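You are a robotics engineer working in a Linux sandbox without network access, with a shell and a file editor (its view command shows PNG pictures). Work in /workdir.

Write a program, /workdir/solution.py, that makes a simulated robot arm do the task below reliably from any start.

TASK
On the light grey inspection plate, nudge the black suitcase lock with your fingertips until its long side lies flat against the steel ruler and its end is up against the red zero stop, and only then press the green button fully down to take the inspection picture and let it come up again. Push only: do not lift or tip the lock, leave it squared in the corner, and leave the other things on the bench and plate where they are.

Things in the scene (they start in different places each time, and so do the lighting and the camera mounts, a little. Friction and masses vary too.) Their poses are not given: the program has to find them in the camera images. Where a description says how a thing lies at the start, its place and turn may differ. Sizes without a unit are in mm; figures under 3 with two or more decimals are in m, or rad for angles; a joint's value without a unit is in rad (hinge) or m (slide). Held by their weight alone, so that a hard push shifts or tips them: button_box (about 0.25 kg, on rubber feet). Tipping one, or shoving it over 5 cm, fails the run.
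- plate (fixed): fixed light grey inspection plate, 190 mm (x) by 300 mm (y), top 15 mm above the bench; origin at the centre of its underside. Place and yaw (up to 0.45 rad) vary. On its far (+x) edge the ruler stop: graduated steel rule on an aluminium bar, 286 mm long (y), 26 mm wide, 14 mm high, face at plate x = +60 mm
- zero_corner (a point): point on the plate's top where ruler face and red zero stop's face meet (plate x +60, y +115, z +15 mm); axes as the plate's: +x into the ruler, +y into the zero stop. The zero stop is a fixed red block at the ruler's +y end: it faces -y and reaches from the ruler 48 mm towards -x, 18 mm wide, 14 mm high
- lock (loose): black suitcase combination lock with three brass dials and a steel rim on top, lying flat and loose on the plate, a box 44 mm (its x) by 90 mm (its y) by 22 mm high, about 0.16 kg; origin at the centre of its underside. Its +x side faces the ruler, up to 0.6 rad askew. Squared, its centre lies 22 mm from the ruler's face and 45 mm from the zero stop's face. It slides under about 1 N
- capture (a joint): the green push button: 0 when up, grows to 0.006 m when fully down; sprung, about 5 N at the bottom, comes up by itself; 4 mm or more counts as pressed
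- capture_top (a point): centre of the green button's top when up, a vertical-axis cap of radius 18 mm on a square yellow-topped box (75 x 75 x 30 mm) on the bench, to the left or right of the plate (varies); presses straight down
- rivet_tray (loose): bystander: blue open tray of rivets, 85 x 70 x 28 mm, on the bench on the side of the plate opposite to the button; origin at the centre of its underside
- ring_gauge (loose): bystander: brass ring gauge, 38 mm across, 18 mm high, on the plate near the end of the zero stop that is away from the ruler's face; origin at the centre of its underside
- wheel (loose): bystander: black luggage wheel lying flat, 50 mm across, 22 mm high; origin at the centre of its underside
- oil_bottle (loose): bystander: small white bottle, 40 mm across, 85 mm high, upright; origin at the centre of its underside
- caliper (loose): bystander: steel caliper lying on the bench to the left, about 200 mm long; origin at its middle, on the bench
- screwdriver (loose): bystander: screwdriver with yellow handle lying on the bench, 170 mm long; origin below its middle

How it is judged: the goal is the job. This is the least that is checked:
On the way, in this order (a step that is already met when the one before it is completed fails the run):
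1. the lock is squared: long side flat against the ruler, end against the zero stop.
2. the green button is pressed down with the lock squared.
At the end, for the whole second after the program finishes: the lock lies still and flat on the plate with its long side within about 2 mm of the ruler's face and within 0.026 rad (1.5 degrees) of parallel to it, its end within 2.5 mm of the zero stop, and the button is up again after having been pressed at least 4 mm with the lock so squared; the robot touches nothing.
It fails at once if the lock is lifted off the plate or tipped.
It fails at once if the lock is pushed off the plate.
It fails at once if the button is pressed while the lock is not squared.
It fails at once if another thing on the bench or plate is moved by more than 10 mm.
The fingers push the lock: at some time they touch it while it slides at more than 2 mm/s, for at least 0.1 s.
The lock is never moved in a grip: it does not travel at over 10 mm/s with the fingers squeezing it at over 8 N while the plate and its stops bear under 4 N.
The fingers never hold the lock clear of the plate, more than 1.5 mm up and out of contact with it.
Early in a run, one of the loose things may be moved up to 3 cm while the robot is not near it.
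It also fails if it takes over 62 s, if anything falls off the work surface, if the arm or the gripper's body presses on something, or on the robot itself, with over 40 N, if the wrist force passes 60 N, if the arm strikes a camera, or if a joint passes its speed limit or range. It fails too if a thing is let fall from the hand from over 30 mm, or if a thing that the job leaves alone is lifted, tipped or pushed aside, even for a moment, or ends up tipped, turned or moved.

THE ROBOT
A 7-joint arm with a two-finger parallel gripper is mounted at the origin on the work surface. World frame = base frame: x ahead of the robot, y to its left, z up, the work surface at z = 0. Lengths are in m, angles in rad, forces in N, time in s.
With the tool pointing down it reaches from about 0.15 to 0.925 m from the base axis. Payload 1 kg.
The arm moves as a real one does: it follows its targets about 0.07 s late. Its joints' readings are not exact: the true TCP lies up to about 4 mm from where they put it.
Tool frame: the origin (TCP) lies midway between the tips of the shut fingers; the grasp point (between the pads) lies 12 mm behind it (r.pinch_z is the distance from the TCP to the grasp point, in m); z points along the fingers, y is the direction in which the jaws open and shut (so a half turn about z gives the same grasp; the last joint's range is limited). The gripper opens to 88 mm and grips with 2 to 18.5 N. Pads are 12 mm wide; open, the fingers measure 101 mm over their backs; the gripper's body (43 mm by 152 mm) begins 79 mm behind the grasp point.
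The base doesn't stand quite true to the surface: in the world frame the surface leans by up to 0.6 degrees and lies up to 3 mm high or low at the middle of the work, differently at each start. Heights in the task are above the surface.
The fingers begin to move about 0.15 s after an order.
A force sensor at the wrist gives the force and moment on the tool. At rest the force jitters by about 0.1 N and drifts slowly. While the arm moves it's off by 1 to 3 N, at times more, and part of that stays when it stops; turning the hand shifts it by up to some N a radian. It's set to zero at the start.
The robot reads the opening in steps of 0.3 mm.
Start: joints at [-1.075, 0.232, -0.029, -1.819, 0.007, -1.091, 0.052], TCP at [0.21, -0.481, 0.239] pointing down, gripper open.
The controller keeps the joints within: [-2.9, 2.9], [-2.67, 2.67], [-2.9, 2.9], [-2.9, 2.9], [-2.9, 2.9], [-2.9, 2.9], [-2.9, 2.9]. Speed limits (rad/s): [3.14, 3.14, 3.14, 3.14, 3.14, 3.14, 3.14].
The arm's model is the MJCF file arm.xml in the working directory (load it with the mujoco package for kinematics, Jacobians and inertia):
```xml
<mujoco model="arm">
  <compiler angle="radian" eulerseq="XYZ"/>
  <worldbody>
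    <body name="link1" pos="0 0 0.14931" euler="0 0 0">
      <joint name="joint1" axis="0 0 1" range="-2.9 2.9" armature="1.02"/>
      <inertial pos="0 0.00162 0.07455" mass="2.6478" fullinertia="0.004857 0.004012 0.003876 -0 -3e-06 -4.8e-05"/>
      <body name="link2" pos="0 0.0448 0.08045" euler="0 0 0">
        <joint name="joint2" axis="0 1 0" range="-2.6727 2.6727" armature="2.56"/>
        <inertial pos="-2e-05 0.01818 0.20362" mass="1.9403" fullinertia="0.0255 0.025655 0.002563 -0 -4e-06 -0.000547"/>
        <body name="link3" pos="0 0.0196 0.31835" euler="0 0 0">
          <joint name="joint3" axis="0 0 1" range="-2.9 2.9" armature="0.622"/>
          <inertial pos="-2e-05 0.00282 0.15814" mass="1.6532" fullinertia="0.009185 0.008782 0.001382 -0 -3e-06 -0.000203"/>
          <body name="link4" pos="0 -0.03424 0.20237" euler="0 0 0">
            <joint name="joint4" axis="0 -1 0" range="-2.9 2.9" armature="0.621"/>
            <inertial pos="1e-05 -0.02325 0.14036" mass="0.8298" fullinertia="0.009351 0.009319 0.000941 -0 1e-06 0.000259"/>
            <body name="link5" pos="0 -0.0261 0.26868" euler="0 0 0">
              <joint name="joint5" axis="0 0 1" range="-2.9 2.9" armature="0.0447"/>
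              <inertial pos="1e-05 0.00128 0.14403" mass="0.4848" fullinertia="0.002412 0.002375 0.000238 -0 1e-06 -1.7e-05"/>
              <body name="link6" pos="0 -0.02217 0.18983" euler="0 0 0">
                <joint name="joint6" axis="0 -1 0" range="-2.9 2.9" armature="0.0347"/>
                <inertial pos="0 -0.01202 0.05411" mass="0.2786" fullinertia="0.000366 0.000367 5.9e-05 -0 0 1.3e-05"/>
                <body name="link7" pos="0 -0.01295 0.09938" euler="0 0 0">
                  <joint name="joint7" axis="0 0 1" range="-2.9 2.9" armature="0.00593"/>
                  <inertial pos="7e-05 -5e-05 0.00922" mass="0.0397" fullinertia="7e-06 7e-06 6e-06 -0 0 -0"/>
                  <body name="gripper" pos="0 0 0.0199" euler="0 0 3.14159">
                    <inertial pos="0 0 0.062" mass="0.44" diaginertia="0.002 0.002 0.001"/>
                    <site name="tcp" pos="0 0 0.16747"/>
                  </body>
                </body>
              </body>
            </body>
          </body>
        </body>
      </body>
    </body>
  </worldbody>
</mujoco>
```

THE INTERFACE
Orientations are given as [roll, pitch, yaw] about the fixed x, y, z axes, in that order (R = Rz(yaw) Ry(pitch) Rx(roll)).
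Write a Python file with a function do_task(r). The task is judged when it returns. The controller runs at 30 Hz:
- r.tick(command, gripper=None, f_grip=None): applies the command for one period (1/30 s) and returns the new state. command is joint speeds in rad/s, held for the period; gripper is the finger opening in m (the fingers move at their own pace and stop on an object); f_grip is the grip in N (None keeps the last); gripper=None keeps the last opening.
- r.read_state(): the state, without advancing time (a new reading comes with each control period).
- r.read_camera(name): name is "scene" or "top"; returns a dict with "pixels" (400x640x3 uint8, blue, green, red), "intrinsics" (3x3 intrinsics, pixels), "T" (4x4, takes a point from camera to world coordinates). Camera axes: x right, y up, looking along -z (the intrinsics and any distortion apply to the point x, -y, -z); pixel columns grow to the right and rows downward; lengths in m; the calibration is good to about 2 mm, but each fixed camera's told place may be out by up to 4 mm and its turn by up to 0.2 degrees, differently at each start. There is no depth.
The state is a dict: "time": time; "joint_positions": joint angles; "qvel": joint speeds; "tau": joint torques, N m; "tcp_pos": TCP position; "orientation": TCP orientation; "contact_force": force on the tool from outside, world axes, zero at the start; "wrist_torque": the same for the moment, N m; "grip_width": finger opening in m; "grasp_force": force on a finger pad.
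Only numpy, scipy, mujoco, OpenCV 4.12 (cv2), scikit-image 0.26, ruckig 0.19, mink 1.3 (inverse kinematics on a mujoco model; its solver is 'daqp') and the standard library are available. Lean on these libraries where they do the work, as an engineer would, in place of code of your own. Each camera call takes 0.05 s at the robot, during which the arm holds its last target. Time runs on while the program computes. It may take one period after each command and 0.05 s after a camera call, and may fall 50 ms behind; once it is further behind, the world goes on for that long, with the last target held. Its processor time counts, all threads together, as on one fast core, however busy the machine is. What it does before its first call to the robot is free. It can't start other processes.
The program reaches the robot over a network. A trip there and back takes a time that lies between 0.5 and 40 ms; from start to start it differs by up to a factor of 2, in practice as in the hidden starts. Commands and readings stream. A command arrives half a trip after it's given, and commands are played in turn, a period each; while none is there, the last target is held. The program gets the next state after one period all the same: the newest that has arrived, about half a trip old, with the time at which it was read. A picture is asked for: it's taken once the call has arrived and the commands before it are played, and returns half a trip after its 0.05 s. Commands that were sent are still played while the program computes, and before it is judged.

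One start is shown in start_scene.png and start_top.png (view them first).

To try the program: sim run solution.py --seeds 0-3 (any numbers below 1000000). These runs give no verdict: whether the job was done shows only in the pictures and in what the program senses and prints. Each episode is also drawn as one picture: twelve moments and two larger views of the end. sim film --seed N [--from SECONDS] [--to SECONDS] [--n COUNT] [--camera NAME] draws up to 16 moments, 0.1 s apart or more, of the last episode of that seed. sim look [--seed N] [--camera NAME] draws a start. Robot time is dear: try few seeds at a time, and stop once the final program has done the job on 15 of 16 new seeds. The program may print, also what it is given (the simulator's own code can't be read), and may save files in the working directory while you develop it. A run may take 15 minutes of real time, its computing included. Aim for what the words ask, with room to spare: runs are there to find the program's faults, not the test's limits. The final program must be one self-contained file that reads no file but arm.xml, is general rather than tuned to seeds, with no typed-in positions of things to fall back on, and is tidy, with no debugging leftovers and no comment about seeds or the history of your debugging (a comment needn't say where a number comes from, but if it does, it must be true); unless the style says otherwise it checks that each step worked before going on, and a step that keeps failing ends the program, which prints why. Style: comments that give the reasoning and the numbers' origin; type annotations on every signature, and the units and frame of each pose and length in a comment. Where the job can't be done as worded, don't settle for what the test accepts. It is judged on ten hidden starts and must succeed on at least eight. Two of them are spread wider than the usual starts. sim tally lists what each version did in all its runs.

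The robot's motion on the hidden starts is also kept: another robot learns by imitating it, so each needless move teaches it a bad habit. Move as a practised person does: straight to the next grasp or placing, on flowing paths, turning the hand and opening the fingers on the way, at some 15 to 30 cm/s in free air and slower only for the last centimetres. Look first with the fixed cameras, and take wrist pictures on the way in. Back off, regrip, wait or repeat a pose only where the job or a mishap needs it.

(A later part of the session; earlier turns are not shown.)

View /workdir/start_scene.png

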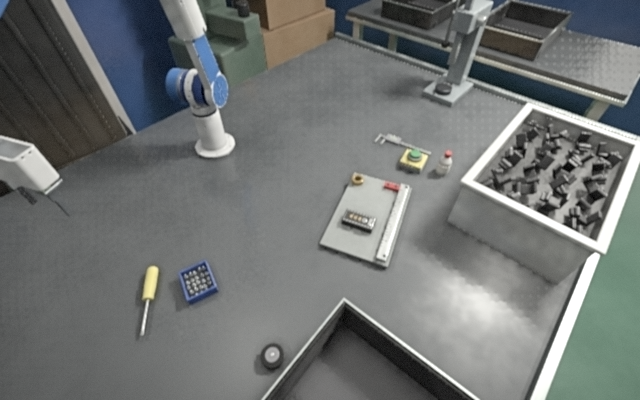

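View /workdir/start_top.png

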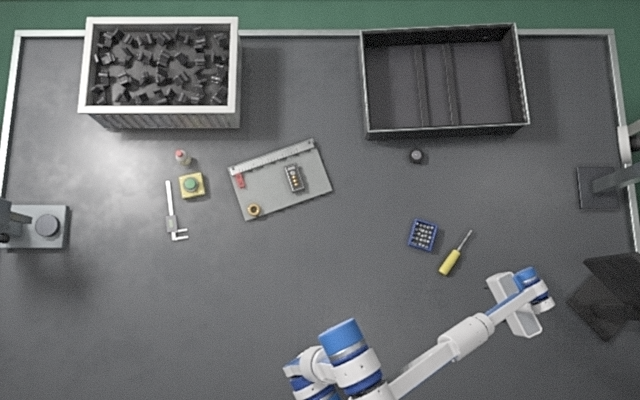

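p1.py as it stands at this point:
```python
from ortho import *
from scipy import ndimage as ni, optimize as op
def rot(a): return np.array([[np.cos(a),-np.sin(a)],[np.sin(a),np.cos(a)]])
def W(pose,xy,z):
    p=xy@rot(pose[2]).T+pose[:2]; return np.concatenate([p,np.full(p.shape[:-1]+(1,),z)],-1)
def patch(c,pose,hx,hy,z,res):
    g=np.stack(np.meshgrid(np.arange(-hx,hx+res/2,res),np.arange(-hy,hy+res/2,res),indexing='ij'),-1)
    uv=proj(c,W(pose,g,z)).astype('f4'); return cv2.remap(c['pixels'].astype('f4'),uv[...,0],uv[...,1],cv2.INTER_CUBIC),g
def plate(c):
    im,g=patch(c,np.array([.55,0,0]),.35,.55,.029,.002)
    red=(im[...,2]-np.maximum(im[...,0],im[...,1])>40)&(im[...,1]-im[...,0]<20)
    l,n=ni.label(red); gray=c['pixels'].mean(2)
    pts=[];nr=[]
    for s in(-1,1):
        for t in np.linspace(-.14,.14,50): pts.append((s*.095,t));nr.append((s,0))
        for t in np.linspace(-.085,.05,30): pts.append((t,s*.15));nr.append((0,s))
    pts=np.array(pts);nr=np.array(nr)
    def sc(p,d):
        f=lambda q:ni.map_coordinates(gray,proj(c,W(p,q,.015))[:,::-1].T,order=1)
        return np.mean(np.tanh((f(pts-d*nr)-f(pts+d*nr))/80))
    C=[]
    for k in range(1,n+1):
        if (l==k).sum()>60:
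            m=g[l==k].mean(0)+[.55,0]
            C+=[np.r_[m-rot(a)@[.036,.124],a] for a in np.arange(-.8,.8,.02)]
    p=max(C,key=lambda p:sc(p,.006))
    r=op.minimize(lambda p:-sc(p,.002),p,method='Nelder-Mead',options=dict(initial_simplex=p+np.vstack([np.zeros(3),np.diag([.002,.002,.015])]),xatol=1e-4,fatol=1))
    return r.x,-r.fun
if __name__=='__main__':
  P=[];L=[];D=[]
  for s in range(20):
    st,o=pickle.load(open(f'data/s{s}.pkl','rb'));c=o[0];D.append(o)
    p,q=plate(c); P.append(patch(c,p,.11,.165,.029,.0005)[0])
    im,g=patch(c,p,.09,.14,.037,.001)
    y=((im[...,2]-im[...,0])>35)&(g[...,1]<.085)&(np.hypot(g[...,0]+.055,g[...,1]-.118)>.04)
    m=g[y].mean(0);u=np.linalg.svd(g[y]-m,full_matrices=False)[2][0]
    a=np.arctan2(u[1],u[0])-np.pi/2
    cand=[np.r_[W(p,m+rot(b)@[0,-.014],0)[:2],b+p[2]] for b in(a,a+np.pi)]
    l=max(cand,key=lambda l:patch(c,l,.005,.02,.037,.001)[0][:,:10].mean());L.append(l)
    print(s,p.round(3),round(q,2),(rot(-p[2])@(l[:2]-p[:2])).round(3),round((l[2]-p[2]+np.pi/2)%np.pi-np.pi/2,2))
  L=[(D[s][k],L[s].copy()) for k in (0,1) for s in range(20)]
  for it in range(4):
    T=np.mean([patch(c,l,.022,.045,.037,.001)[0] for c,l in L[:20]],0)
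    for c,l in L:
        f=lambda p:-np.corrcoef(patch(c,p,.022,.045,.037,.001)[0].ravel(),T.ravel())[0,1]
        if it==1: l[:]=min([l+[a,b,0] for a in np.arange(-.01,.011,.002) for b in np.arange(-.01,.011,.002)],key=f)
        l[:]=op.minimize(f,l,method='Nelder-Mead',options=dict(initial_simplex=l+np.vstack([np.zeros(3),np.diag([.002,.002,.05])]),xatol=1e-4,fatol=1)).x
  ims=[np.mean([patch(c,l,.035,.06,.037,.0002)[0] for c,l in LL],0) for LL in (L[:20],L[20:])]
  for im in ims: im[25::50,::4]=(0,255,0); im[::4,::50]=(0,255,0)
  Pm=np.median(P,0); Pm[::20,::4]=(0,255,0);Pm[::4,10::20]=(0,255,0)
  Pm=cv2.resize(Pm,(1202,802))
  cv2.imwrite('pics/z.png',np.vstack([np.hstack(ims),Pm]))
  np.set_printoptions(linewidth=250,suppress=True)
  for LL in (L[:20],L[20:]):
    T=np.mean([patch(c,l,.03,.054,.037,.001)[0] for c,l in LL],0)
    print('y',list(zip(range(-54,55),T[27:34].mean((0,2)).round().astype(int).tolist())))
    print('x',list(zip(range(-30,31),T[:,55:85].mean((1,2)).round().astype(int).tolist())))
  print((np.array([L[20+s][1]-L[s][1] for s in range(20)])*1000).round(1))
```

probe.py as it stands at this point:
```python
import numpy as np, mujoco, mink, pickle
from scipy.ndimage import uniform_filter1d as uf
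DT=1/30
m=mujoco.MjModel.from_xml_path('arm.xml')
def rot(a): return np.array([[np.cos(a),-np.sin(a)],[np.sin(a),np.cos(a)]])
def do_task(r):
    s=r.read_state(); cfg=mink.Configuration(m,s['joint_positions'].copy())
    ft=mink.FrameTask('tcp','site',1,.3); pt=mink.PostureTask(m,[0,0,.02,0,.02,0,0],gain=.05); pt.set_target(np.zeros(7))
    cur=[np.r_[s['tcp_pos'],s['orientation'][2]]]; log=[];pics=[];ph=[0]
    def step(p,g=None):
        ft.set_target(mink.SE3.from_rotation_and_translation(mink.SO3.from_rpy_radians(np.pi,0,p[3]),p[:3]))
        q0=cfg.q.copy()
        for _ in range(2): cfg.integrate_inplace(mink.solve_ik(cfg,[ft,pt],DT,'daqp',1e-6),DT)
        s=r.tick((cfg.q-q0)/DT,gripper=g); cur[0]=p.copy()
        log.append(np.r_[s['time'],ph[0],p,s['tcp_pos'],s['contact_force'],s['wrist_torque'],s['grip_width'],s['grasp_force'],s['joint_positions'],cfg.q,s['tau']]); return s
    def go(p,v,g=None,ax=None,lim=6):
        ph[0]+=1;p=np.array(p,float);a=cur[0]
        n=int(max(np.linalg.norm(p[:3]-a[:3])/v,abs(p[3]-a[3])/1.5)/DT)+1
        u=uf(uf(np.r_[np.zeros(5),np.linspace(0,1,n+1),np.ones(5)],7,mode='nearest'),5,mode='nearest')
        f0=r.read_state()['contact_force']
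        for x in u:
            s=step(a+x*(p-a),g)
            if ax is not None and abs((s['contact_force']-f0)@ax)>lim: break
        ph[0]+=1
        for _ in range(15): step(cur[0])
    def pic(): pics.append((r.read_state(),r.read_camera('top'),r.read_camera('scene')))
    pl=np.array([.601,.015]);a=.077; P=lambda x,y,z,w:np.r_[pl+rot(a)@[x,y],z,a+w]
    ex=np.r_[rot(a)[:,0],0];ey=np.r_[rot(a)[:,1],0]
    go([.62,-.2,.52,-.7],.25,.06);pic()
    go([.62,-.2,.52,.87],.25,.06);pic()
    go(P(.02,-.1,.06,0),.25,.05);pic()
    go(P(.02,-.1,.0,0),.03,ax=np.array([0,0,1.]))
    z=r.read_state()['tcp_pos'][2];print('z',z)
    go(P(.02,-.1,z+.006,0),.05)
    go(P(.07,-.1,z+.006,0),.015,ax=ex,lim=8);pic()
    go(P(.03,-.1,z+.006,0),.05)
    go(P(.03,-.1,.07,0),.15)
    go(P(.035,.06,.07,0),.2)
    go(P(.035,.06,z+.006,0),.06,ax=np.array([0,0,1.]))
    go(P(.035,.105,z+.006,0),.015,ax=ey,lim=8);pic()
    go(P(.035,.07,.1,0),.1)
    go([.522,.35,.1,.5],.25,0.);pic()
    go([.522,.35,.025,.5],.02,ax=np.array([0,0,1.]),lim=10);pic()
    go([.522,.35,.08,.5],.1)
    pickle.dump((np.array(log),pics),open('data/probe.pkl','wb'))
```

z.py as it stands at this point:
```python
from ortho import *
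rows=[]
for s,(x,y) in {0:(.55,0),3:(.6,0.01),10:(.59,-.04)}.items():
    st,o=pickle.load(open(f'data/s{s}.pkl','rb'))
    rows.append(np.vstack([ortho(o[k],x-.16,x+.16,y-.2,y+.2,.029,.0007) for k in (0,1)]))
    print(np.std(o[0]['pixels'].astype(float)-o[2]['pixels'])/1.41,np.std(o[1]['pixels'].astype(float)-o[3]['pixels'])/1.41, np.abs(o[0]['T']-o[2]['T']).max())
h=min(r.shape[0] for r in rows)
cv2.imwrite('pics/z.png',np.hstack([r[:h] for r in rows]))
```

```bash
cd /workdir; cat > solution.py <<'E'
"""Square the suitcase lock in the corner of ruler and zero stop, then press the green button.

1. Find the plate, lock, ring gauge and button with the two fixed cameras.
2. Sweep: both fingertips, spread along one long side, turn the lock and lay it on the ruler.
   Two contacts on one side align the lock by themselves and cannot squeeze it.
3. Slide: one fingertip slips behind the lock's end and pushes it to the zero stop while the
   other keeps it lightly on the ruler.
4. Check in the pictures that the lock is squared, and only then press the button.

Cameras and arm disagree by several mm, more than the job allows, so every push ends by feel.

Units are m, rad, N and s. A "pose" is planar, [x, y, yaw]. A "hand pose" is [x, y, z, yaw] of
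the TCP, fingers pointing down; yaw is the heading of the tool's x axis, and the jaws open
across it. Frames: "world" is the robot's base; "plate" has its origin at the centre of the
plate's underside, +x into the ruler and +y into the zero stop; "lock" has its origin at the
lock's centre and y along its length. Heights (z) are above the bench in all of them.
"""

import itertools
from dataclasses import dataclass
from typing import Any, Callable, Iterator, Optional, Sequence

import cv2
import mink
import mujoco
import numpy as np
from scipy import ndimage, optimize

Array = np.ndarray
Leg = tuple[Array, float]  # hand pose to go to (plate frame) and the speed on the way, m/s

# ---- Sizes from the task description (m; plate frame unless noted) ----
PLATE_HALF = np.array([0.095, 0.150])
PLATE_TOP = 0.015
RULER_X = 0.060  # the ruler's face
STOP_CENTRE = np.array([0.036, 0.124])
STOP_HALF = np.array([0.024, 0.009])
STOP_TOP = PLATE_TOP + 0.014  # the ruler is as high
LOCK_HALF = np.array([0.022, 0.045])  # lock frame
LOCK_TOP = PLATE_TOP + 0.022
SQUARED = np.array([0.038, 0.070])  # the lock's centre when it is squared
RING_RADIUS = 0.019
RING_TOP = PLATE_TOP + 0.018
CAP_RADIUS = 0.018
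PAD_HALF = 0.006  # half a finger's width, along the tool's x
PERIOD = 1 / 30  # s

# ---- Sizes measured in averaged, rectified pictures, or by touch (m) ----
SCREWS = np.array([[0.081, -0.132], [0.081, 0.132], [0.0255, 0.124], [0.051, 0.124]])  # plate
CAP_TOP = 0.052  # the button's top was felt 37 mm above the plate's top
SENSOR_LEVER = 0.18  # wrist moment per newton of sideways force on a fingertip

# ---- How the hand works (m) ----
# Bench and arm together may be 8 mm out in height: at 10 mm above the plate the tips neither
# scrape it nor miss the 22 mm lock, and as a rule they push below the top of the 14 mm stops.
PUSH_Z = PLATE_TOP + 0.010
HOVER_Z = LOCK_TOP + 0.028  # from here the scene camera sees the lock under the gripper's body
TRAVEL_Z = 0.105  # over the tallest loose thing, the 85 mm bottle
MARGIN = 0.010  # allowance for the hand being elsewhere than the cameras say
STANDOFF = 0.014  # gap between finger and lock when a finger moves into place
SIDE_OPENING = 0.060  # on a long side: good leverage, and 15 mm to spare at either end
END_OPENING = 0.018  # both fingers fit on the 44 mm end
SLIDE_YAW = 0.35  # rad, plate frame: brings the rear finger to the middle of the lock's end

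# ---- Speeds (m/s) ----
FAST = 0.28  # in free air
NEAR = 0.09  # coming down beside the lock, and pushing it
FEEL = 0.02  # onto a stop: the arm (1 to 5 N/mm, 0.1 s late) then overshoots by a few N only
TURN_ARM = 0.07  # m: a turn of the hand is paced like a move of this length per radian
TURN_RATE = 1.8  # rad/s, well inside the joints' 3.14

# ---- Forces (N) ----
TOUCH_FORCE = 0.6  # the pads read zero in free air
BLOCKED_FORCE = 3.5  # the lock slides under about 1 N, so beyond this it has met something
GUIDE_FORCE = 2.0  # holds the lock on the ruler as it slides along
PRESS_FORCE = 8.5  # the button's spring gives about 5 N, so beyond this it is at the bottom

ATTEMPTS = 4  # an attempt takes up to 12 s of the 62 s allowed


class Mishap(Exception):
    """A step did not work; the message says why."""


# ======================================== Geometry ========================================

def place(pose: Array, points: Array) -> Array:
    """Take points (..., 2), m, from the frame at `pose` (..., 3) to the frame it is given in."""
    c, s = np.cos(pose[..., 2]), np.sin(pose[..., 2])
    x, y = points[..., 0], points[..., 1]
    return np.stack([pose[..., 0] + c * x - s * y, pose[..., 1] + s * x + c * y], axis=-1)


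def turned(vector: Array, angle: float) -> Array:
    """A planar vector turned anticlockwise by `angle`, rad."""
    return place(np.array([0.0, 0.0, angle]), vector)


def compose(frame: Array, pose: Array) -> Array:
    """Take a pose from the frame at pose `frame` to the frame that one is given in."""
    return np.append(place(frame, pose[:2]), frame[2] + pose[2])


def wrap(angle: float, period: float = 2 * np.pi) -> float:
    """The angle, rad, brought within half a period of zero."""
    return (angle + period / 2) % period - period / 2


def grid(half: Array, step: float) -> Array:
    """Points (rows along x, columns along y, 2), `step` m apart, covering +-`half` m."""
    nx, ny = np.round(half / step).astype(int)
    return np.moveaxis(np.mgrid[-nx:nx + 1, -ny:ny + 1], 0, -1) * step


def box_distance(points: Array, half: Sequence[float]) -> Array:
    """Signed distance, m, from points to the box of +-`half` about their frame's origin."""
    beyond = np.abs(points) - half
    return np.linalg.norm(np.maximum(beyond, 0), axis=-1) + np.minimum(beyond.max(axis=-1), 0)


# ========================================= Vision =========================================

STEP = 0.002  # m per cell of a rectified view; a camera pixel covers about 3 mm
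GREY, YELLOW, RED, GREEN, HIDDEN = range(5)  # the layers of a picture
GOOD_MATCH = 0.6  # least correlation with a pattern that counts as having found the thing


class Picture:
    """A camera picture, split into colour layers that can be read at places in the world."""

    def __init__(self, shot: dict, robot_parts: list[Array]) -> None:
        """`robot_parts` are point sets (m, world) whose convex hulls contain the robot."""
        to_camera = np.diag([1, -1, -1]) @ np.linalg.inv(shot["T"])[:3]
        self.projection = shot["intrinsics"] @ to_camera
        b, g, r = cv2.split(shot["pixels"].astype(np.float32))
        hidden = np.zeros_like(b)
        for part in robot_parts:
            pixels = cv2.perspectiveTransform(part[None], self.projection).astype(np.int32)
            cv2.fillConvexPoly(hidden, cv2.convexHull(pixels), 1.0)
        # Glare adds about equally to all three colours, so their differences survive it.
        self.layers = [(b + g + r) / 3, np.minimum(r, g) - b, r - g - np.abs(g - b),
                       g - np.maximum(r, b), hidden]

    def homography(self, pose: Array, z: float) -> Array:
        """Map to pixels from the level plane at height z, in the frame at `pose` (world)."""
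        c, s = np.cos(pose[2]), np.sin(pose[2])
        return self.projection @ np.array([[c, -s, pose[0]], [s, c, pose[1]], [0, 0, z], [0, 0, 1]])

    def read(self, layer: int, pose: Array, points: Array, z: float) -> Array:
        """A layer's values at points (a, b, 2), m, in the frame at `pose` (world), at height z."""
        pixels = cv2.perspectiveTransform(points, self.homography(pose, z)).astype(np.float32)
        return cv2.remap(self.layers[layer], pixels, None, cv2.INTER_CUBIC)


def blurred(distance: Array) -> Array:
    """A shape, given by its signed distance (m), with the soft edge that the cameras give it."""
    return (0.5 - 0.5 * np.tanh(distance / 0.002)).astype(np.float32)


def lock_pattern(points: Array) -> Array:
    """Brightness, 0 to 1, of the lock's top at points in its frame (m).

    The layout was measured in averaged pictures. The top is used rather than the outline
    because the black sides merge with their shadow.
    """
    rim = blurred(np.abs(box_distance(points, (0.0185, 0.0415))) - 0.0015)
    bar = blurred(box_distance(points - (0, -0.032), (0.012, 0.004)))
    disc = blurred(np.linalg.norm(points - (0, -0.0157), axis=-1) - 0.007)
    dials = sum(blurred(box_distance(points - (0, y), (0.0065, 0.0035)))
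                for y in (-0.001, 0.0115, 0.024))
    return 0.6 * rim + bar + disc + dials


LOCK_POINTS = grid(np.array([0.020, 0.042]), STEP)  # m, lock frame: just inside its top
LOCK_PATTERN = lock_pattern(LOCK_POINTS)


def polish(score: Callable[[Array], float], pose: Array) -> Array:
    """The pose within a few mm of `pose`, and in its frame, that scores highest."""
    simplex = pose + np.vstack([np.zeros(3), np.diag([0.002, 0.002, 0.02])])
    options = {"initial_simplex": simplex, "xatol": 3e-4, "fatol": 1e-3, "maxfev": 120}
    return optimize.minimize(lambda p: -score(p), pose, method="Nelder-Mead", options=options).x


def outline_score(picture: Picture, plate: Array) -> float:
    """How clearly, -1 to 1, a plate at pose `plate` (world) is lighter than what is around it."""
    along = np.linspace(-0.9, 0.9, 40)
    edge = np.array([np.c_[np.full(40, side), along][:, ::order]
                     for side in (-1, 1) for order in (-1, 1)])
    inside = picture.read(GREY, plate, edge * (PLATE_HALF - 0.003), PLATE_TOP)
    outside = picture.read(GREY, plate, edge * (PLATE_HALF + 0.003), PLATE_TOP)
    return float(np.tanh((inside - outside) / 60).mean())  # tanh: no stretch outvotes the rest


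def screw_contrast(picture: Picture, plate: Array, shifts: Array) -> Array:
    """How dark the four screw heads are, for each of `shifts` (n, 2), m, plate frame, applied
    to the pose `plate` (world). Each head is compared with a 4.5 mm circle round it."""
    angles = np.arange(8) * np.pi / 4
    probe = np.vstack([[0, 0], 0.0045 * np.c_[np.cos(angles), np.sin(angles)]])
    points = shifts[:, None] + (SCREWS[:, None] + probe).reshape(-1, 2)
    grey = picture.read(GREY, plate, points, STOP_TOP).reshape(len(shifts), len(SCREWS), -1)
    return np.tanh((grey[..., 1:] - grey[..., :1]) / 80).mean(axis=(1, 2))


def align_plate(picture: Picture, plate: Array, reach: float) -> Array:
    """The plate's pose (world) by its screws, searched within `reach` m of the pose `plate`.
    Unlike the plate's edges, the screws are not shifted by shadows or lost in glare."""
    shifts = grid(np.full(2, reach), 0.001).reshape(-1, 2)
    shift = shifts[screw_contrast(picture, plate, shifts).argmax()]
    return polish(lambda p: screw_contrast(picture, p, np.zeros((1, 2)))[0],
                  compose(plate, np.append(shift, 0)))


def find_plate(picture: Picture) -> Array:
    """The plate's pose (world): each red patch in the arm's reach is tried as its zero stop."""
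    reach = np.array([0.55, 0.0, 0.0])  # pose (world) of the middle of the searched area
    points = grid(np.array([0.40, 0.60]), 2 * STEP)
    red = (picture.read(RED, reach, points, STOP_TOP) > 30).astype(np.uint8)
    count, labels, stats, _ = cv2.connectedComponentsWithStats(red)
    patches = [place(reach, points[labels == k].mean(axis=0)) for k in range(1, count)
               if stats[k, cv2.CC_STAT_AREA] > 20]  # the stop's top covers 54 cells
    guesses = [np.append(patch - turned(STOP_CENTRE, yaw), yaw)
               for patch in patches for yaw in np.arange(-0.9, 0.9, 0.02)]
    if not guesses:
        raise Mishap("the red zero stop is not to be seen")
    plate = max(guesses, key=lambda p: outline_score(picture, p))
    plate = polish(lambda p: outline_score(picture, p), plate)
    if outline_score(picture, plate) < 0.2:
        raise Mishap("the plate is not to be seen")
    return align_plate(picture, plate, 0.002)


def find_round(picture: Picture, layer: int, plate: Array, half: Array, z: float,
               radius: float) -> tuple[float, Array]:
    """Best match for a coloured disc (`radius` and height z, m) within +-`half` m of the pose
    `plate` (world). Returns the correlation and the centre (m, plate frame)."""
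    spot = grid(np.full(2, radius + 0.006), STEP)
    pattern = blurred(np.linalg.norm(spot, axis=-1) - radius)
    points = grid(half, STEP)
    view = np.maximum(picture.read(layer, plate, points, z), 0)
    # The unnormalised match prefers strong colour to a faint blotch of the right shape.
    j, i = cv2.minMaxLoc(cv2.matchTemplate(view, pattern, cv2.TM_CCOEFF))[3]
    window = np.s_[i:i + len(spot), j:j + len(spot)]
    centre = points[window].mean(axis=(0, 1))
    if picture.read(HIDDEN, plate, spot + centre, z).mean() > 0.25:
        return 0.0, centre
    return float(cv2.matchTemplate(view[window], pattern, cv2.TM_CCOEFF_NORMED)[0, 0]), centre


class Eyes:
    """Finds things in the plate's frame. Each camera measures against the plate as it sees it
    itself, which cancels the error of its mount."""

    CAMERAS = ("top", "scene")

    def __init__(self, r: Any, robot_parts: Callable[[], list[Array]]) -> None:
        self.r = r
        self.robot_parts = robot_parts
        self.pictures: dict[str, Picture] = {}
        self.look()
        top = find_plate(self.pictures["top"])
        # The mounts' errors together can put the two cameras up to 2 cm apart.
        self.plate_in = {"top": top, "scene": align_plate(self.pictures["scene"], top, 0.02)}
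        self.plate = np.mean(list(self.plate_in.values()), axis=0)  # pose, world

    def look(self, cameras: Sequence[str] = CAMERAS) -> None:
        """Take the pictures that the other methods work on."""
        self.pictures = {name: Picture(self.r.read_camera(name), self.robot_parts())
                         for name in cameras}

    def fit_lock(self, guess: Array) -> tuple[float, Array]:
        """Correlation and pose (plate frame) of the best fit near the pose `guess`, over the
        parts of the lock that the robot does not hide."""
        def read(name: str, layer: int, lock: Array) -> Array:
            pose = compose(self.plate_in[name], lock)
            return self.pictures[name].read(layer, pose, LOCK_POINTS, LOCK_TOP)

        def score(lock: Array) -> float:
            matches = [cv2.matchTemplate(read(name, GREY, lock)[clear], LOCK_PATTERN[clear],
                                         cv2.TM_CCOEFF_NORMED)[0, 0] for name, clear in views]
            return float(np.average(matches, weights=[clear.sum() for _, clear in views]))

        views = [(name, read(name, HIDDEN, guess) < 0.5) for name in self.pictures]
        views = [(name, clear) for name, clear in views if clear.mean() > 0.5]
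        if not views:
            return 0.0, guess
        fitted = polish(score, guess)
        return score(fitted), fitted

    def search_lock(self, name: str) -> Array:
        """Rough pose (plate frame) of what one camera sees on the plate that is most like the
        lock."""
        points = grid(np.full(2, 0.17), STEP)  # covers the plate at any turn
        found = []
        for yaw in np.linspace(0, np.pi, 18, endpoint=False):
            frame = np.array([0, 0, yaw])
            view = self.pictures[name].read(GREY, self.plate_in[name] + frame, points, LOCK_TOP)
            for half_turns in (0, 1):
                pattern = np.rot90(LOCK_PATTERN, 2 * half_turns).copy()
                _, match, _, (j, i) = cv2.minMaxLoc(
                    cv2.matchTemplate(view, pattern, cv2.TM_CCOEFF_NORMED))
                centre = points[i, j] - LOCK_POINTS[0, 0]
                found.append((match, compose(frame, np.append(centre, np.pi * half_turns))))
        return max(found, key=lambda f: f[0])[1]

    def lock(self, expected: Optional[Array] = None) -> Optional[Array]:
        """The lock's pose (plate frame), or None if it can't be seen. Trying the `expected`
        pose first is quick enough not to hold up the arm."""
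        if expected is not None:
            match, pose = self.fit_lock(expected)
            if match > 0.75:  # stricter, since a fit that is one dial out still matches in part
                return pose
        match, pose = max((self.fit_lock(self.search_lock(name)) for name in self.pictures),
                          key=lambda f: f[0])
        return pose if match > GOOD_MATCH else None

    def round_thing(self, layer: int, half: Array, z: float, radius: float) -> Optional[Array]:
        """Centre (m, plate frame) of a disc as in find_round, from the first camera to see it."""
        for name, picture in self.pictures.items():
            match, centre = find_round(picture, layer, self.plate_in[name], half, z, radius)
            if match > GOOD_MATCH:
                return centre
        return None

    def ring(self) -> Optional[Array]:
        """Centre of the brass ring gauge (m, plate frame), or None if it can't be seen."""
        return self.round_thing(YELLOW, PLATE_HALF + 0.015, RING_TOP, RING_RADIUS)

    def button(self) -> Optional[Array]:
        """Centre of the green cap (m, plate frame), or None if it can't be seen."""
        return self.round_thing(GREEN, np.array([0.44, 0.60]), CAP_TOP, CAP_RADIUS)


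# ======================================== Planning ========================================

@dataclass
class Stroke:
    """A push with both fingertips on one face of the lock, which moves as one with the hand."""

    locks: Array  # (n, 3) poses of the lock along the way, plate frame
    hands: Array  # (n + 1, 3) poses of the TCP, plate frame; the first is where it comes down
    opening: float  # m, between the fingers

    @classmethod
    def along(cls, locks: Array, quarter: int) -> "Stroke":
        """The stroke through the poses `locks` that pushes `quarter` right angles anticlockwise
        of the lock's x axis (even: on a long side)."""
        heading = wrap(locks[0, 2] + quarter * np.pi / 2) + locks[:, 2] - locks[0, 2]
        behind = np.array([-LOCK_HALF[quarter % 2] - PAD_HALF, 0])
        hands = np.c_[place(np.c_[locks[:, :2], heading], behind), heading]
        landing = compose(hands[0], np.array([-STANDOFF, 0, 0]))
        return cls(locks, np.vstack([landing, hands]), END_OPENING if quarter % 2 else SIDE_OPENING)

    def length(self) -> float:
        """The hand's travel, m, turning included."""
        return float(np.linalg.norm(np.diff(self.hands, axis=0) * (1, 1, TURN_ARM), axis=1).sum())

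    def crowding(self, ring: Array) -> float:
        """How far, m, the stroke cuts into the MARGIN round things it must not meet, summed over
        them. `ring` is the gauge's centre (m, plate frame)."""
        reach = self.opening / 2 + 0.003  # to the middle of a finger, which is 6.5 mm thick
        tips = place(self.hands[:, None], np.array([[0, reach], [0, -reach]]))
        finger_gaps = np.array([np.linalg.norm(tips - ring, axis=-1).min() - RING_RADIUS,
                                box_distance(tips - STOP_CENTRE, STOP_HALF).min(),
                                RULER_X - tips[..., 0].max()]) - PAD_HALF
        body = place(self.locks[:, None], grid(np.ones(2), 0.25).reshape(-1, 2) * LOCK_HALF)
        lock_gaps = np.array([np.linalg.norm(body - ring, axis=-1) - RING_RADIUS,
                              box_distance(body - STOP_CENTRE, STOP_HALF),
                              -box_distance(body, PLATE_HALF)]).min(axis=2)
        # Where the lock starts within the margin it need only come no closer.
        lock_cuts = np.minimum(lock_gaps[:, 0], MARGIN) - lock_gaps.min(axis=1)
        return float(np.maximum(np.r_[MARGIN - finger_gaps, lock_cuts], 0).sum())


def sweeps(lock: Array) -> Iterator[Stroke]:
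    """Strokes from the pose `lock` (plate frame) to parallel with the ruler, MARGIN short of it.

    The tightest turn that two fingers on a long side can force is a pivot about the leading
    corner of the opposite side. Forward travel can be added to it, during the turn or after,
    up to 0.4 rad off the line of the push: that takes a friction of 0.42, and the fingertips
    were felt to hold 0.8.
    """
    for quarter in (0, 2):
        skew = wrap(lock[2] + quarter * np.pi / 2)
        if abs(skew) > 2.0:  # with the plate's yaw on top, the last joint could run out of range
            continue
        turn = np.linspace(0, -skew, 13)
        corner = LOCK_HALF * (1, -np.sign(skew))  # in a frame whose x is the line of the push
        to_corner = place(np.c_[np.zeros((len(turn), 2)), skew + turn], corner)
        pivoting = lock[:2] + to_corner[0] - to_corner
        room = SQUARED[0] - MARGIN - pivoting[-1, 0]
        if room < 0:  # the corner is near the ruler already: leave the rest of the turn to feel
            pivoting[:, 0] += np.linspace(0, room, len(turn))
            yield Stroke.along(np.c_[pivoting, lock[2] + turn], quarter)
            continue
        for slant, share in itertools.product(np.linspace(-0.4, 0.4, 5), (0.0, 0.5)):
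            heading = skew + turn[1:] + slant
            travel = np.vstack([[0, 0], np.cumsum(np.c_[np.cos(heading), np.sin(heading)], axis=0)])
            centres = pivoting + travel * share * room / np.linalg.norm(travel[-1])
            rest = (SQUARED[0] - MARGIN - centres[-1, 0]) * np.array([1, np.tan(slant), 0])
            locks = np.c_[centres, lock[2] + turn]
            straight = np.linspace(locks[-1], locks[-1] + rest, 7)[1:]
            yield Stroke.along(np.vstack([locks, straight]), quarter)


def plan(lock: Array, ring: Array) -> list[Stroke]:
    """The shortest safe strokes from the pose `lock` to the ruler, clear of the gauge at `ring`
    (both plate frame): a sweep, after a straight nudge if the lock is hemmed in."""
    def crowding(strokes: list[Stroke]) -> float:
        return sum(stroke.crowding(ring) for stroke in strokes)

    def cost(strokes: list[Stroke]) -> float:
        # In m of travel: setting the hand down counts as 0.1 m, a mm of margin as 50 mm.
        slide = SQUARED[1] - strokes[-1].locks[-1, 1]
        return sum(0.1 + stroke.length() for stroke in strokes) + slide + 50 * crowding(strokes)

    best = min(([sweep] for sweep in sweeps(lock)), key=cost)
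    if crowding(best) > 0.002:
        options = [best]
        for quarter, distance in itertools.product(range(4), (0.02, 0.045)):
            shift = turned(np.array([distance, 0]), lock[2] + quarter * np.pi / 2)
            nudge = Stroke.along(np.linspace(lock, lock + np.append(shift, 0), 5), quarter)
            if place(nudge.locks[-1], LOCK_POINTS)[..., 0].max() < RULER_X - MARGIN or shift[0] < 0:
                options += [[nudge, sweep] for sweep in sweeps(nudge.locks[-1])]
        best = min(options, key=cost)
    if crowding(best) > 1.5 * MARGIN:
        raise Mishap("there is no room to push the lock without disturbing something else")
    return best


# ========================================= Motion =========================================

def at_height(pose: Array, z: float) -> Array:
    """The hand pose at a planar pose and the height z, m, in the same frame."""
    return np.insert(pose, 2, z)


class Arm:
    """Moves the hand, fingers down, and feels with it, in the plate's frame."""

    def __init__(self, r: Any) -> None:
        model = mujoco.MjModel.from_xml_path("arm.xml")
        self.hand_task = mink.FrameTask("tcp", "site", position_cost=1.0, orientation_cost=0.3)
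        # Easing the two roll joints towards zero keeps the elbow up, over the line of reach.
        self.posture_task = mink.PostureTask(model, [0, 0, 0.02, 0, 0.02, 0, 0], gain=0.05)
        self.posture_task.set_target(np.zeros(model.nq))
        self.limits = [mink.ConfigurationLimit(model, min_distance_from_limits=0.03),
                       mink.VelocityLimit(model, {f"joint{k + 1}": 2.5 for k in range(model.nq)})]
        self.measured = mink.Configuration(model)
        self.r = r
        self.state = r.read_state()
        self.commanded = mink.Configuration(model, np.array(self.state["joint_positions"]))
        self.plate = np.zeros(3)  # pose (world) of the frame that hand poses are given in
        self.target = np.append(self.state["tcp_pos"], self.state["orientation"][2])  # hand pose
        self.moment_zero = np.zeros(3)  # N m, world

    def work_on(self, plate: Array) -> None:
        """Change from the world's frame to that of the plate, which is at `plate` (world)."""
        self.plate = plate
        self.target = np.append(self.to_plate(self.target[:3]), self.target[3] - plate[2])

    def to_plate(self, point: Array) -> Array:
        """Take a point [x, y, z], m, from the world's frame to the plate's."""
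        return np.append(turned(point[:2] - self.plate[:2], -self.plate[2]), point[2])

    def position(self) -> Array:
        """The TCP by the joints' readings: [x, y, z], m, plate frame."""
        return self.to_plate(self.state["tcp_pos"])

    def touch(self) -> float:
        """Force on the fingers together, N: the pad reading is the mean of the two."""
        return 2 * self.state["grasp_force"]

    def push(self) -> Array:
        """Level force [x, y] that the fingertips exert, N, plate frame. It is taken from the
        wrist's moment, which in motion is much quieter than its force."""
        mx, my, _ = self.state["wrist_torque"] - self.moment_zero
        return turned(np.array([my, -mx]) / SENSOR_LEVER, -self.plate[2])

    def parts(self) -> list[Array]:
        """Point sets (m, world) whose convex hulls contain the arm, the gripper's body and the
        fingers. The links' girth was matched to their outline in the pictures."""
        self.measured.update(np.array(self.state["joint_positions"]))
        data = self.measured.data
        cube = np.array(list(itertools.product((-1, 1), repeat=3)))
        ball = np.vstack([cube / np.sqrt(3), np.eye(3), -np.eye(3)])
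        radii = {2: 0.085, 3: 0.085, 4: 0.065, 5: 0.055, 6: 0.04}  # link number: m
        parts = [np.vstack([data.body(f"link{end}").xpos + radius * ball for end in (k, k + 1)])
                 for k, radius in radii.items()]
        # Centres and half sizes, m, tool frame, grown by 4 mm for the errors of calibration.
        finger = self.state["grip_width"] / 2 + 0.003
        boxes = [((0, 0, -0.13), (0.026, 0.080, 0.045))]
        boxes += [((0, y, -0.045), (0.011, 0.007, 0.047)) for y in (-finger, finger)]
        tcp = data.site("tcp")
        return parts + [tcp.xpos + (centre + cube * half) @ tcp.xmat.reshape(3, 3).T
                        for centre, half in boxes]

    def step(self, target: Array, opening: Optional[float] = None) -> None:
        """Command a hand pose (plate frame), and a finger opening (m), for one period."""
        x, y, yaw = compose(self.plate, target[[0, 1, 3]])
        self.hand_task.set_target(mink.SE3.from_rotation_and_translation(
            mink.SO3.from_rpy_radians(np.pi, 0, yaw), np.array([x, y, target[2]])))
        speeds = mink.solve_ik(self.commanded, [self.hand_task, self.posture_task], PERIOD, "daqp",
                               damping=1e-6, limits=self.limits)
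        self.commanded.integrate_inplace(speeds, PERIOD)
        self.state = self.r.tick(speeds, gripper=opening)
        self.target = target
        if self.touch() < 0.05:  # follow the sensor's drift whenever the fingers are free
            self.moment_zero += 0.1 * (self.state["wrist_torque"] - self.moment_zero)

    def path(self, legs: list[Leg]) -> Array:
        """Hand poses (plate frame), one a period, from the present target along `legs`. Two
        moving averages round the corners and ease every change of speed over a third of a second."""
        poses = np.array([self.target] + [pose for pose, _ in legs])
        moves = np.diff(poses, axis=0)
        turns = np.abs(moves[:, 3])
        lengths = np.maximum(np.linalg.norm(moves[:, :3], axis=1), TURN_ARM * turns)
        durations = np.maximum(lengths / [speed for _, speed in legs], turns / TURN_RATE)
        times = np.append(0, np.cumsum(durations))
        ticks = np.arange(-4 * PERIOD, times[-1] + 6 * PERIOD, PERIOD)
        path = np.column_stack([np.interp(ticks, times, column) for column in poses.T])
        for width in (7, 5):
            path = ndimage.uniform_filter1d(path, width, axis=0, mode="nearest")
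        return path

    def follow(self, path: Array, until: Optional[Callable[[], bool]] = None,
               opening: Optional[float] = None) -> bool:
        """Play hand poses (plate frame) with the fingers at `opening`, m. Returns whether
        `until` cut the move short."""
        for target in path:
            self.step(target, opening)
            if until is not None and until():
                return True
        return False

    def let_go(self) -> list[Leg]:
        """Legs that ease the fingers off the lock and then lift them clear. Rising while they
        still press would drag the lock's edge up with them."""
        push = self.push()
        away = -push / max(np.linalg.norm(push), 1.0)  # fades out when they press on nothing
        eased = np.append(self.position()[:2] + 0.007 * away, self.target[3])
        return [(at_height(eased, self.target[2]), NEAR / 2),
                (at_height(eased, max(self.target[2], HOVER_Z)), FAST / 2)]


def split_below(path: Array, z: float) -> tuple[Array, Array]:
    """A path of hand poses, cut where it comes down through the height z (m) for the last time."""
    above = np.flatnonzero(path[:, 2] > z)
    cut = above[-1] + 1 if len(above) else 0
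    return path[:cut], path[cut:]


# ======================================== The job =========================================

class Job:
    """The steps of the task. Each checks its result and raises a Mishap if it did not work."""

    def __init__(self, r: Any) -> None:
        self.arm = Arm(r)
        self.eyes = Eyes(r, self.arm.parts)
        self.arm.work_on(self.eyes.plate)
        self.lock = self.eyes.lock()  # pose, plate frame
        self.ring = self.eyes.ring()  # centre, m, plate frame
        self.button = self.eyes.button()  # centre, m, plate frame
        for name, seen in (("lock", self.lock), ("ring gauge", self.ring), ("button", self.button)):
            if seen is None:
                raise Mishap(f"the {name} is not to be seen")

    def review(self, cameras: Sequence[str] = Eyes.CAMERAS) -> bool:
        """Look again at lock and gauge, keeping the last place of what is hidden. Returns
        whether the lock was seen."""
        self.eyes.look(cameras)
        lock, ring = self.eyes.lock(self.lock), self.eyes.ring()
        self.lock = self.lock if lock is None else lock
        self.ring = self.ring if ring is None else ring
        return lock is not None

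    def make_stroke(self, stroke: Stroke, lead_in: list[Leg], run_out: list[Leg]) -> bool:
        """Come down behind the lock and push, in one movement that ends early if the lock is
        blocked. Returns False, before touching, if things no longer lie as the stroke assumes."""
        arm = self.arm
        legs = [(at_height(stroke.hands[0], HOVER_Z + 0.008), FAST)]
        legs += [(at_height(hand, PUSH_Z), NEAR) for hand in stroke.hands]
        approach, rest = split_below(arm.path(lead_in + legs + run_out), HOVER_Z)
        descent, push = split_below(rest, PUSH_Z + 0.001)
        for target in approach:
            arm.step(target, stroke.opening if target[2] > LOCK_TOP + MARGIN else None)

        # Something may have been moved while the hand was far off. Only the scene camera can
        # see under the hand, and one picture hardly interrupts the descent.
        crowding = stroke.crowding(self.ring)
        self.review(["scene"])
        moved = self.lock - stroke.locks[0]
        if (np.linalg.norm(moved[:2]) > 0.004 or abs(wrap(moved[2], np.pi)) > 0.1
                or stroke.crowding(self.ring) > crowding + 0.004):
            return False

        if arm.follow(descent, lambda: arm.touch() > BLOCKED_FORCE):
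            raise Mishap("a finger came down on something")
        arm.follow(push, lambda: min(np.linalg.norm(arm.push()), arm.touch()) > BLOCKED_FORCE)
        self.lock = stroke.locks[-1]
        return True

    def lay_on_ruler(self) -> None:
        """Turn the lock and push it until its long side lies on the ruler."""
        arm = self.arm
        lead_in: list[Leg] = []
        for _ in range(ATTEMPTS):
            stroke, *later = plan(self.lock, self.ring)
            beyond = at_height(stroke.hands[-1] + (2.5 * MARGIN, 0, 0), PUSH_Z)
            pushed = self.make_stroke(stroke, lead_in, [] if later else [(beyond, FEEL)])
            if pushed and not later:
                break
            lead_in = arm.let_go() if pushed else []
        else:
            raise Mishap("the lock did not come to where it can be swept to the ruler")

        short = SQUARED[0] - (arm.position()[0] + PAD_HALF + LOCK_HALF[0])
        if arm.push()[0] < GUIDE_FORCE or abs(short) > 1.5 * MARGIN:
            raise Mishap("the ruler was not felt where it should be")
        self.lock = np.append(SQUARED[0], self.lock[1:])
        self.review(["scene"])
        # Half hidden, the lock is measured only roughly; the slide takes up a small error.
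        if abs(self.lock[0] - SQUARED[0]) > 0.005 or abs(wrap(self.lock[2], np.pi)) > 0.1:
            raise Mishap("the lock is not flat on the ruler")

    def slide_to_stop(self) -> None:
        """With the fingers still on the lock's side, slip one behind its end and push it along
        the ruler to the zero stop."""
        arm = self.arm
        # Turned by SLIDE_YAW, the hand meets the lock's side with an edge of its front finger
        # and the lock's end with an edge of its rear one (m from the TCP, plate axes).
        front = turned(np.array([PAD_HALF, SIDE_OPENING / 2]), SLIDE_YAW)
        rear = turned(np.array([PAD_HALF, -SIDE_OPENING / 2]), SLIDE_YAW)
        # TCP coordinates, m, plate frame; x is exact, since the side has just been felt.
        x_now, y_now, _ = arm.position()
        x_free = x_now - 0.005
        x_slide = x_now + PAD_HALF - front[0] - 0.001
        y_behind = self.lock[1] - LOCK_HALF[1] - rear[1] - STANDOFF
        y_home = SQUARED[1] - LOCK_HALF[1] - rear[1]
        path = arm.path([(np.array([x_free, y_now - 0.002, PUSH_Z, 0]), NEAR / 2),
                         (np.array([x_free, y_behind + 0.003, PUSH_Z, 0]), NEAR),
                         (np.array([x_slide, y_behind, PUSH_Z, SLIDE_YAW]), NEAR),
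                         (np.array([x_slide, y_home - MARGIN, PUSH_Z, SLIDE_YAW]), NEAR),
                         (np.array([x_slide, y_home + 2.5 * MARGIN, PUSH_Z, SLIDE_YAW]), FEEL)])
        in_place = int(np.argmax(path[:, 3] > 0.97 * SLIDE_YAW))
        arm.follow(path[:in_place])

        lean = 0.0  # m towards the ruler, on top of the path
        for target in path[in_place:]:
            side, forward = arm.push()
            if side > 4 * BLOCKED_FORCE:
                raise Mishap("the finger did not get behind the lock's end")
            # The ruler's friction adds to the lock's drag, by no more than the force on it.
            if forward > BLOCKED_FORCE + max(side, GUIDE_FORCE):
                break
            # 2 mm/s per N is about the most that stays steady with the arm's stiffness and lag.
            lean += 0.002 * (GUIDE_FORCE - side) * PERIOD
            arm.step(target + (lean, 0, 0, 0))
        if arm.push()[1] < BLOCKED_FORCE or abs(arm.position()[1] - y_home) > 1.5 * MARGIN:
            raise Mishap("the zero stop was not felt where it should be")
        self.lock = np.append(SQUARED, self.lock[2])

    def go_to_button(self) -> None:
        """Swing over to the button, shutting the fingers on the way, and come down to just
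        above it if the lock, now in full view, is squared."""
        arm = self.arm
        legs = arm.let_go()
        start = legs[-1][0][[0, 1, 3]]
        end = np.append(self.button, start[2])  # the cap is round: no need to turn the hand
        legs += [(at_height(start + share * (end - start), TRAVEL_Z), FAST) for share in (0.15, 0.85)]
        legs += [(at_height(end, CAP_TOP + 0.03), FAST), (at_height(end, CAP_TOP + 0.012), NEAR)]
        for target in arm.path(legs):
            arm.step(target, 0.0 if target[2] > LOCK_TOP + MARGIN else None)

        if not self.review():
            raise Mishap("the lock can't be seen, so it is not known to be squared")
        side_gap, end_gap = SQUARED - self.lock[:2]
        skew = wrap(self.lock[2], np.pi)
        summary = (f"{1000 * side_gap:.1f} mm from the ruler, {1000 * end_gap:.1f} mm from the "
                   f"zero stop, {np.degrees(skew):.1f} degrees askew")
        if side_gap > 0.002 or end_gap > 0.0025 or abs(skew) > 0.026:  # the job's tolerances
            raise Mishap(f"the lock is not squared: {summary}")
        print(f"Lock squared: {summary}.")

    def press_button(self) -> None:
        """Press the button to the bottom of its travel and rise clear, so that it comes up."""
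        arm = self.arm
        above = arm.target[[0, 1, 3]]
        top = arm.position()[2]  # m: the last height at which the fingers were free
        while arm.touch() < PRESS_FORCE and arm.target[2] > CAP_TOP - 0.02:
            if arm.touch() < TOUCH_FORCE:
                top = arm.position()[2]
            # Slowing as the spring's force grows makes for a soft landing at the bottom.
            speed = np.interp(arm.touch(), [0, 4], [1.5 * FEEL, 0.5 * FEEL])
            arm.step(arm.target - (0, 0, speed * PERIOD, 0))
        force, travel = arm.touch(), top - arm.position()[2]
        arm.follow(arm.path([(at_height(above, top), NEAR / 2),
                             (at_height(above, CAP_TOP + 0.035), FAST / 2)]))
        if force < PRESS_FORCE or not 0.005 < travel < 0.010:  # the full travel is 6 mm
            raise Mishap(f"the button gave {1000 * travel:.1f} mm under {force:.1f} N")
        if arm.touch() > TOUCH_FORCE:
            raise Mishap("the fingers did not come free of the button")
        print(f"Button pressed {1000 * travel:.1f} mm with {force:.1f} N, and released.")

    def recover(self) -> None:
        """After a mishap, lift the fingers and find the lock, drawing back only if it is hidden."""
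        arm = self.arm
        arm.follow(arm.path(arm.let_go()))
        if not self.review():
            arm.follow(arm.path([(arm.target + (-0.08, 0, 0.05, 0), FAST)]))
            if not self.review():
                raise Mishap("the lock is no longer to be seen")

    def run(self) -> None:
        """Do the steps in turn, starting over from where the lock lies if one goes wrong."""
        for attempt in range(ATTEMPTS):
            try:
                self.lay_on_ruler()
                self.slide_to_stop()
                self.go_to_button()
                self.press_button()
                return
            except Mishap as mishap:
                print(f"Attempt {attempt + 1}: {mishap}.")
                self.recover()
        raise Mishap(f"all {ATTEMPTS} attempts went wrong")


def do_task(r: Any) -> None:
    """Do the job with the robot `r`, or print why it could not be done."""
    cv2.setNumThreads(1)  # the processor time of all threads counts, so more would gain nothing
    try:
        Job(r).run()
    except Mishap as mishap:
        print(f"Stopped: {mishap}.")
E
cat > vt.py <<'E'
import solution as S, pickle, numpy as np, time, cv2
cv2.setNumThreads(1)
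np.set_printoptions(precision=1,suppress=True,linewidth=200)
class R:
    def __init__(s,st,o): s.st=st;s.o=o
    def read_state(s): return s.st
    def read_camera(s,n): return s.o[n=='scene']
D=[]
for k in range(20):
    st,o=pickle.load(open(f'data/s{k}.pkl','rb'));r=R(st,o)
    a=S.Arm(r);t=[time.process_time()];e=S.Eyes(r,a.parts);t+=[time.process_time()];l=e.lock();t+=[time.process_time()];g=e.ring();b=e.button();t+=[time.process_time()];p=S.plan(l,g);t+=[time.process_time()]
    P=dict(e.pictures);f=[];rr=[]
    for n in P:
        e.pictures={n:P[n]};f.append(e.fit_lock(e.search_lock(n)))
        rr+=[S.find_round(P[n],S.YELLOW,e.plate_in[n],S.PLATE_HALF+.015,S.RING_TOP,.019),S.find_round(P[n],S.GREEN,e.plate_in[n],np.array([.44,.6]),S.CAP_TOP,.018)]
    wrong=max(e.fit_lock(S.compose(l,np.array(d)))[0] for d in [(0,.0125,0),(0,-.0125,0),(0,0,np.pi),(0,.01,np.pi),(0,-.01,np.pi)])
    d=(f[1][1]-f[0][1])*1000;D.append(d)
    print(k,'%.2f %.2f w%.2f'%(f[0][0],f[1][0],wrong),d,'plate',(e.plate_in['scene']-e.plate_in['top'])*1000,'round',[round(x[0],2) for x in rr],(rr[2][1]-rr[0][1])*1000,(rr[3][1]-rr[1][1])*1000,'ms',np.diff(t).round(3)*1000,len(p),p[-1].locks[-1,1].round(3))
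print(np.mean(D,0),np.std(D,0))
L,pics=pickle.load(open('data/probe.pkl','rb'));ims=[]
for p in pics[2:]:
    a.state=p[0]
    row=[]
    for c in p[1:]:
        im=c['pixels'].copy();h=S.Picture(c,a.parts()).layers[4].astype('u1')
        cv2.drawContours(im,cv2.findContours(h,cv2.RETR_LIST,1)[0],-1,(0,0,255));row.append(im)
    ims.append(np.hstack(row))
cv2.imwrite('pics/z.png',np.vstack([ims[0],ims[2],ims[4]]))
E
python vt.py
```

View /workdir/pics/z.png

```text
0 0.74 0.63 w0.46 [-2.4  0.4 -1.7] plate [-2.   3.5 -3.6] round [0.92, 0.95, 0.86, 0.96] [ 4. -2.] [ 6. -2.] ms [  39. 1034.   25.    8.] 1 0.005
1 0.71 0.80 w0.44 [-0.1  1.1 -7.6] plate [ 5.5 -6.7 -0.6] round [0.92, 0.95, 0.92, 0.91] [ 2. -4.] [ 2. -4.] ms [  50. 1023.   21.    6.] 1 -0.076
2 0.83 0.80 w0.62 [  0.3   0.5 -13.9] plate [-6.5  2.4  6.9] round [0.93, 0.97, 0.88, 0.97] [4. 0.] [ 6. -2.] ms [ 40. 928.  28.   7.] 1 0.003
3 0.77 0.75 w0.54 [ 0.7 -1.1  1.3] plate [-1.2  4.3  1.9] round [0.92, 0.97, 0.91, 0.89] [  8. -10.] [ 6. -6.] ms [ 43. 729.  21.   7.] 1 0.032
4 0.64 0.79 w0.42 [ -2.1  -0.5 -14.4] plate [-3.   3.1 -0.7] round [0.92, 0.97, 0.89, 0.88] [ 6. -2.] [ 2. -2.] ms [ 31. 843.  10.   6.] 1 -0.024
Traceback (most recent call last):
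  File "/workdir/vt.py", line 11, in <module>
    a=S.Arm(r);t=[time.process_time()];e=S.Eyes(r,a.parts);t+=[time.process_time()];l=e.lock();t+=[time.process_time()];g=e.ring();b=e.button();t+=[time.process_time()];p=S.plan(l,g);t+=[time.process_time()]
                                                                                                                                                                           ~~~~~~^^^^^
  File "/workdir/solution.py", line 417, in plan
    best = min(([sweep] for sweep in sweeps(lock)), key=cost)
  File "/workdir/solution.py", line 417, in <genexpr>
    best = min(([sweep] for sweep in sweeps(lock)), key=cost)
                                     ~~~~~~^^^^^^
  File "/workdir/solution.py", line 384, in sweeps
    skew = wrap(lock[2] + quarter * np.pi / 2)
                ~~~~^^^
TypeError: 'NoneType' object is not subscriptable
```

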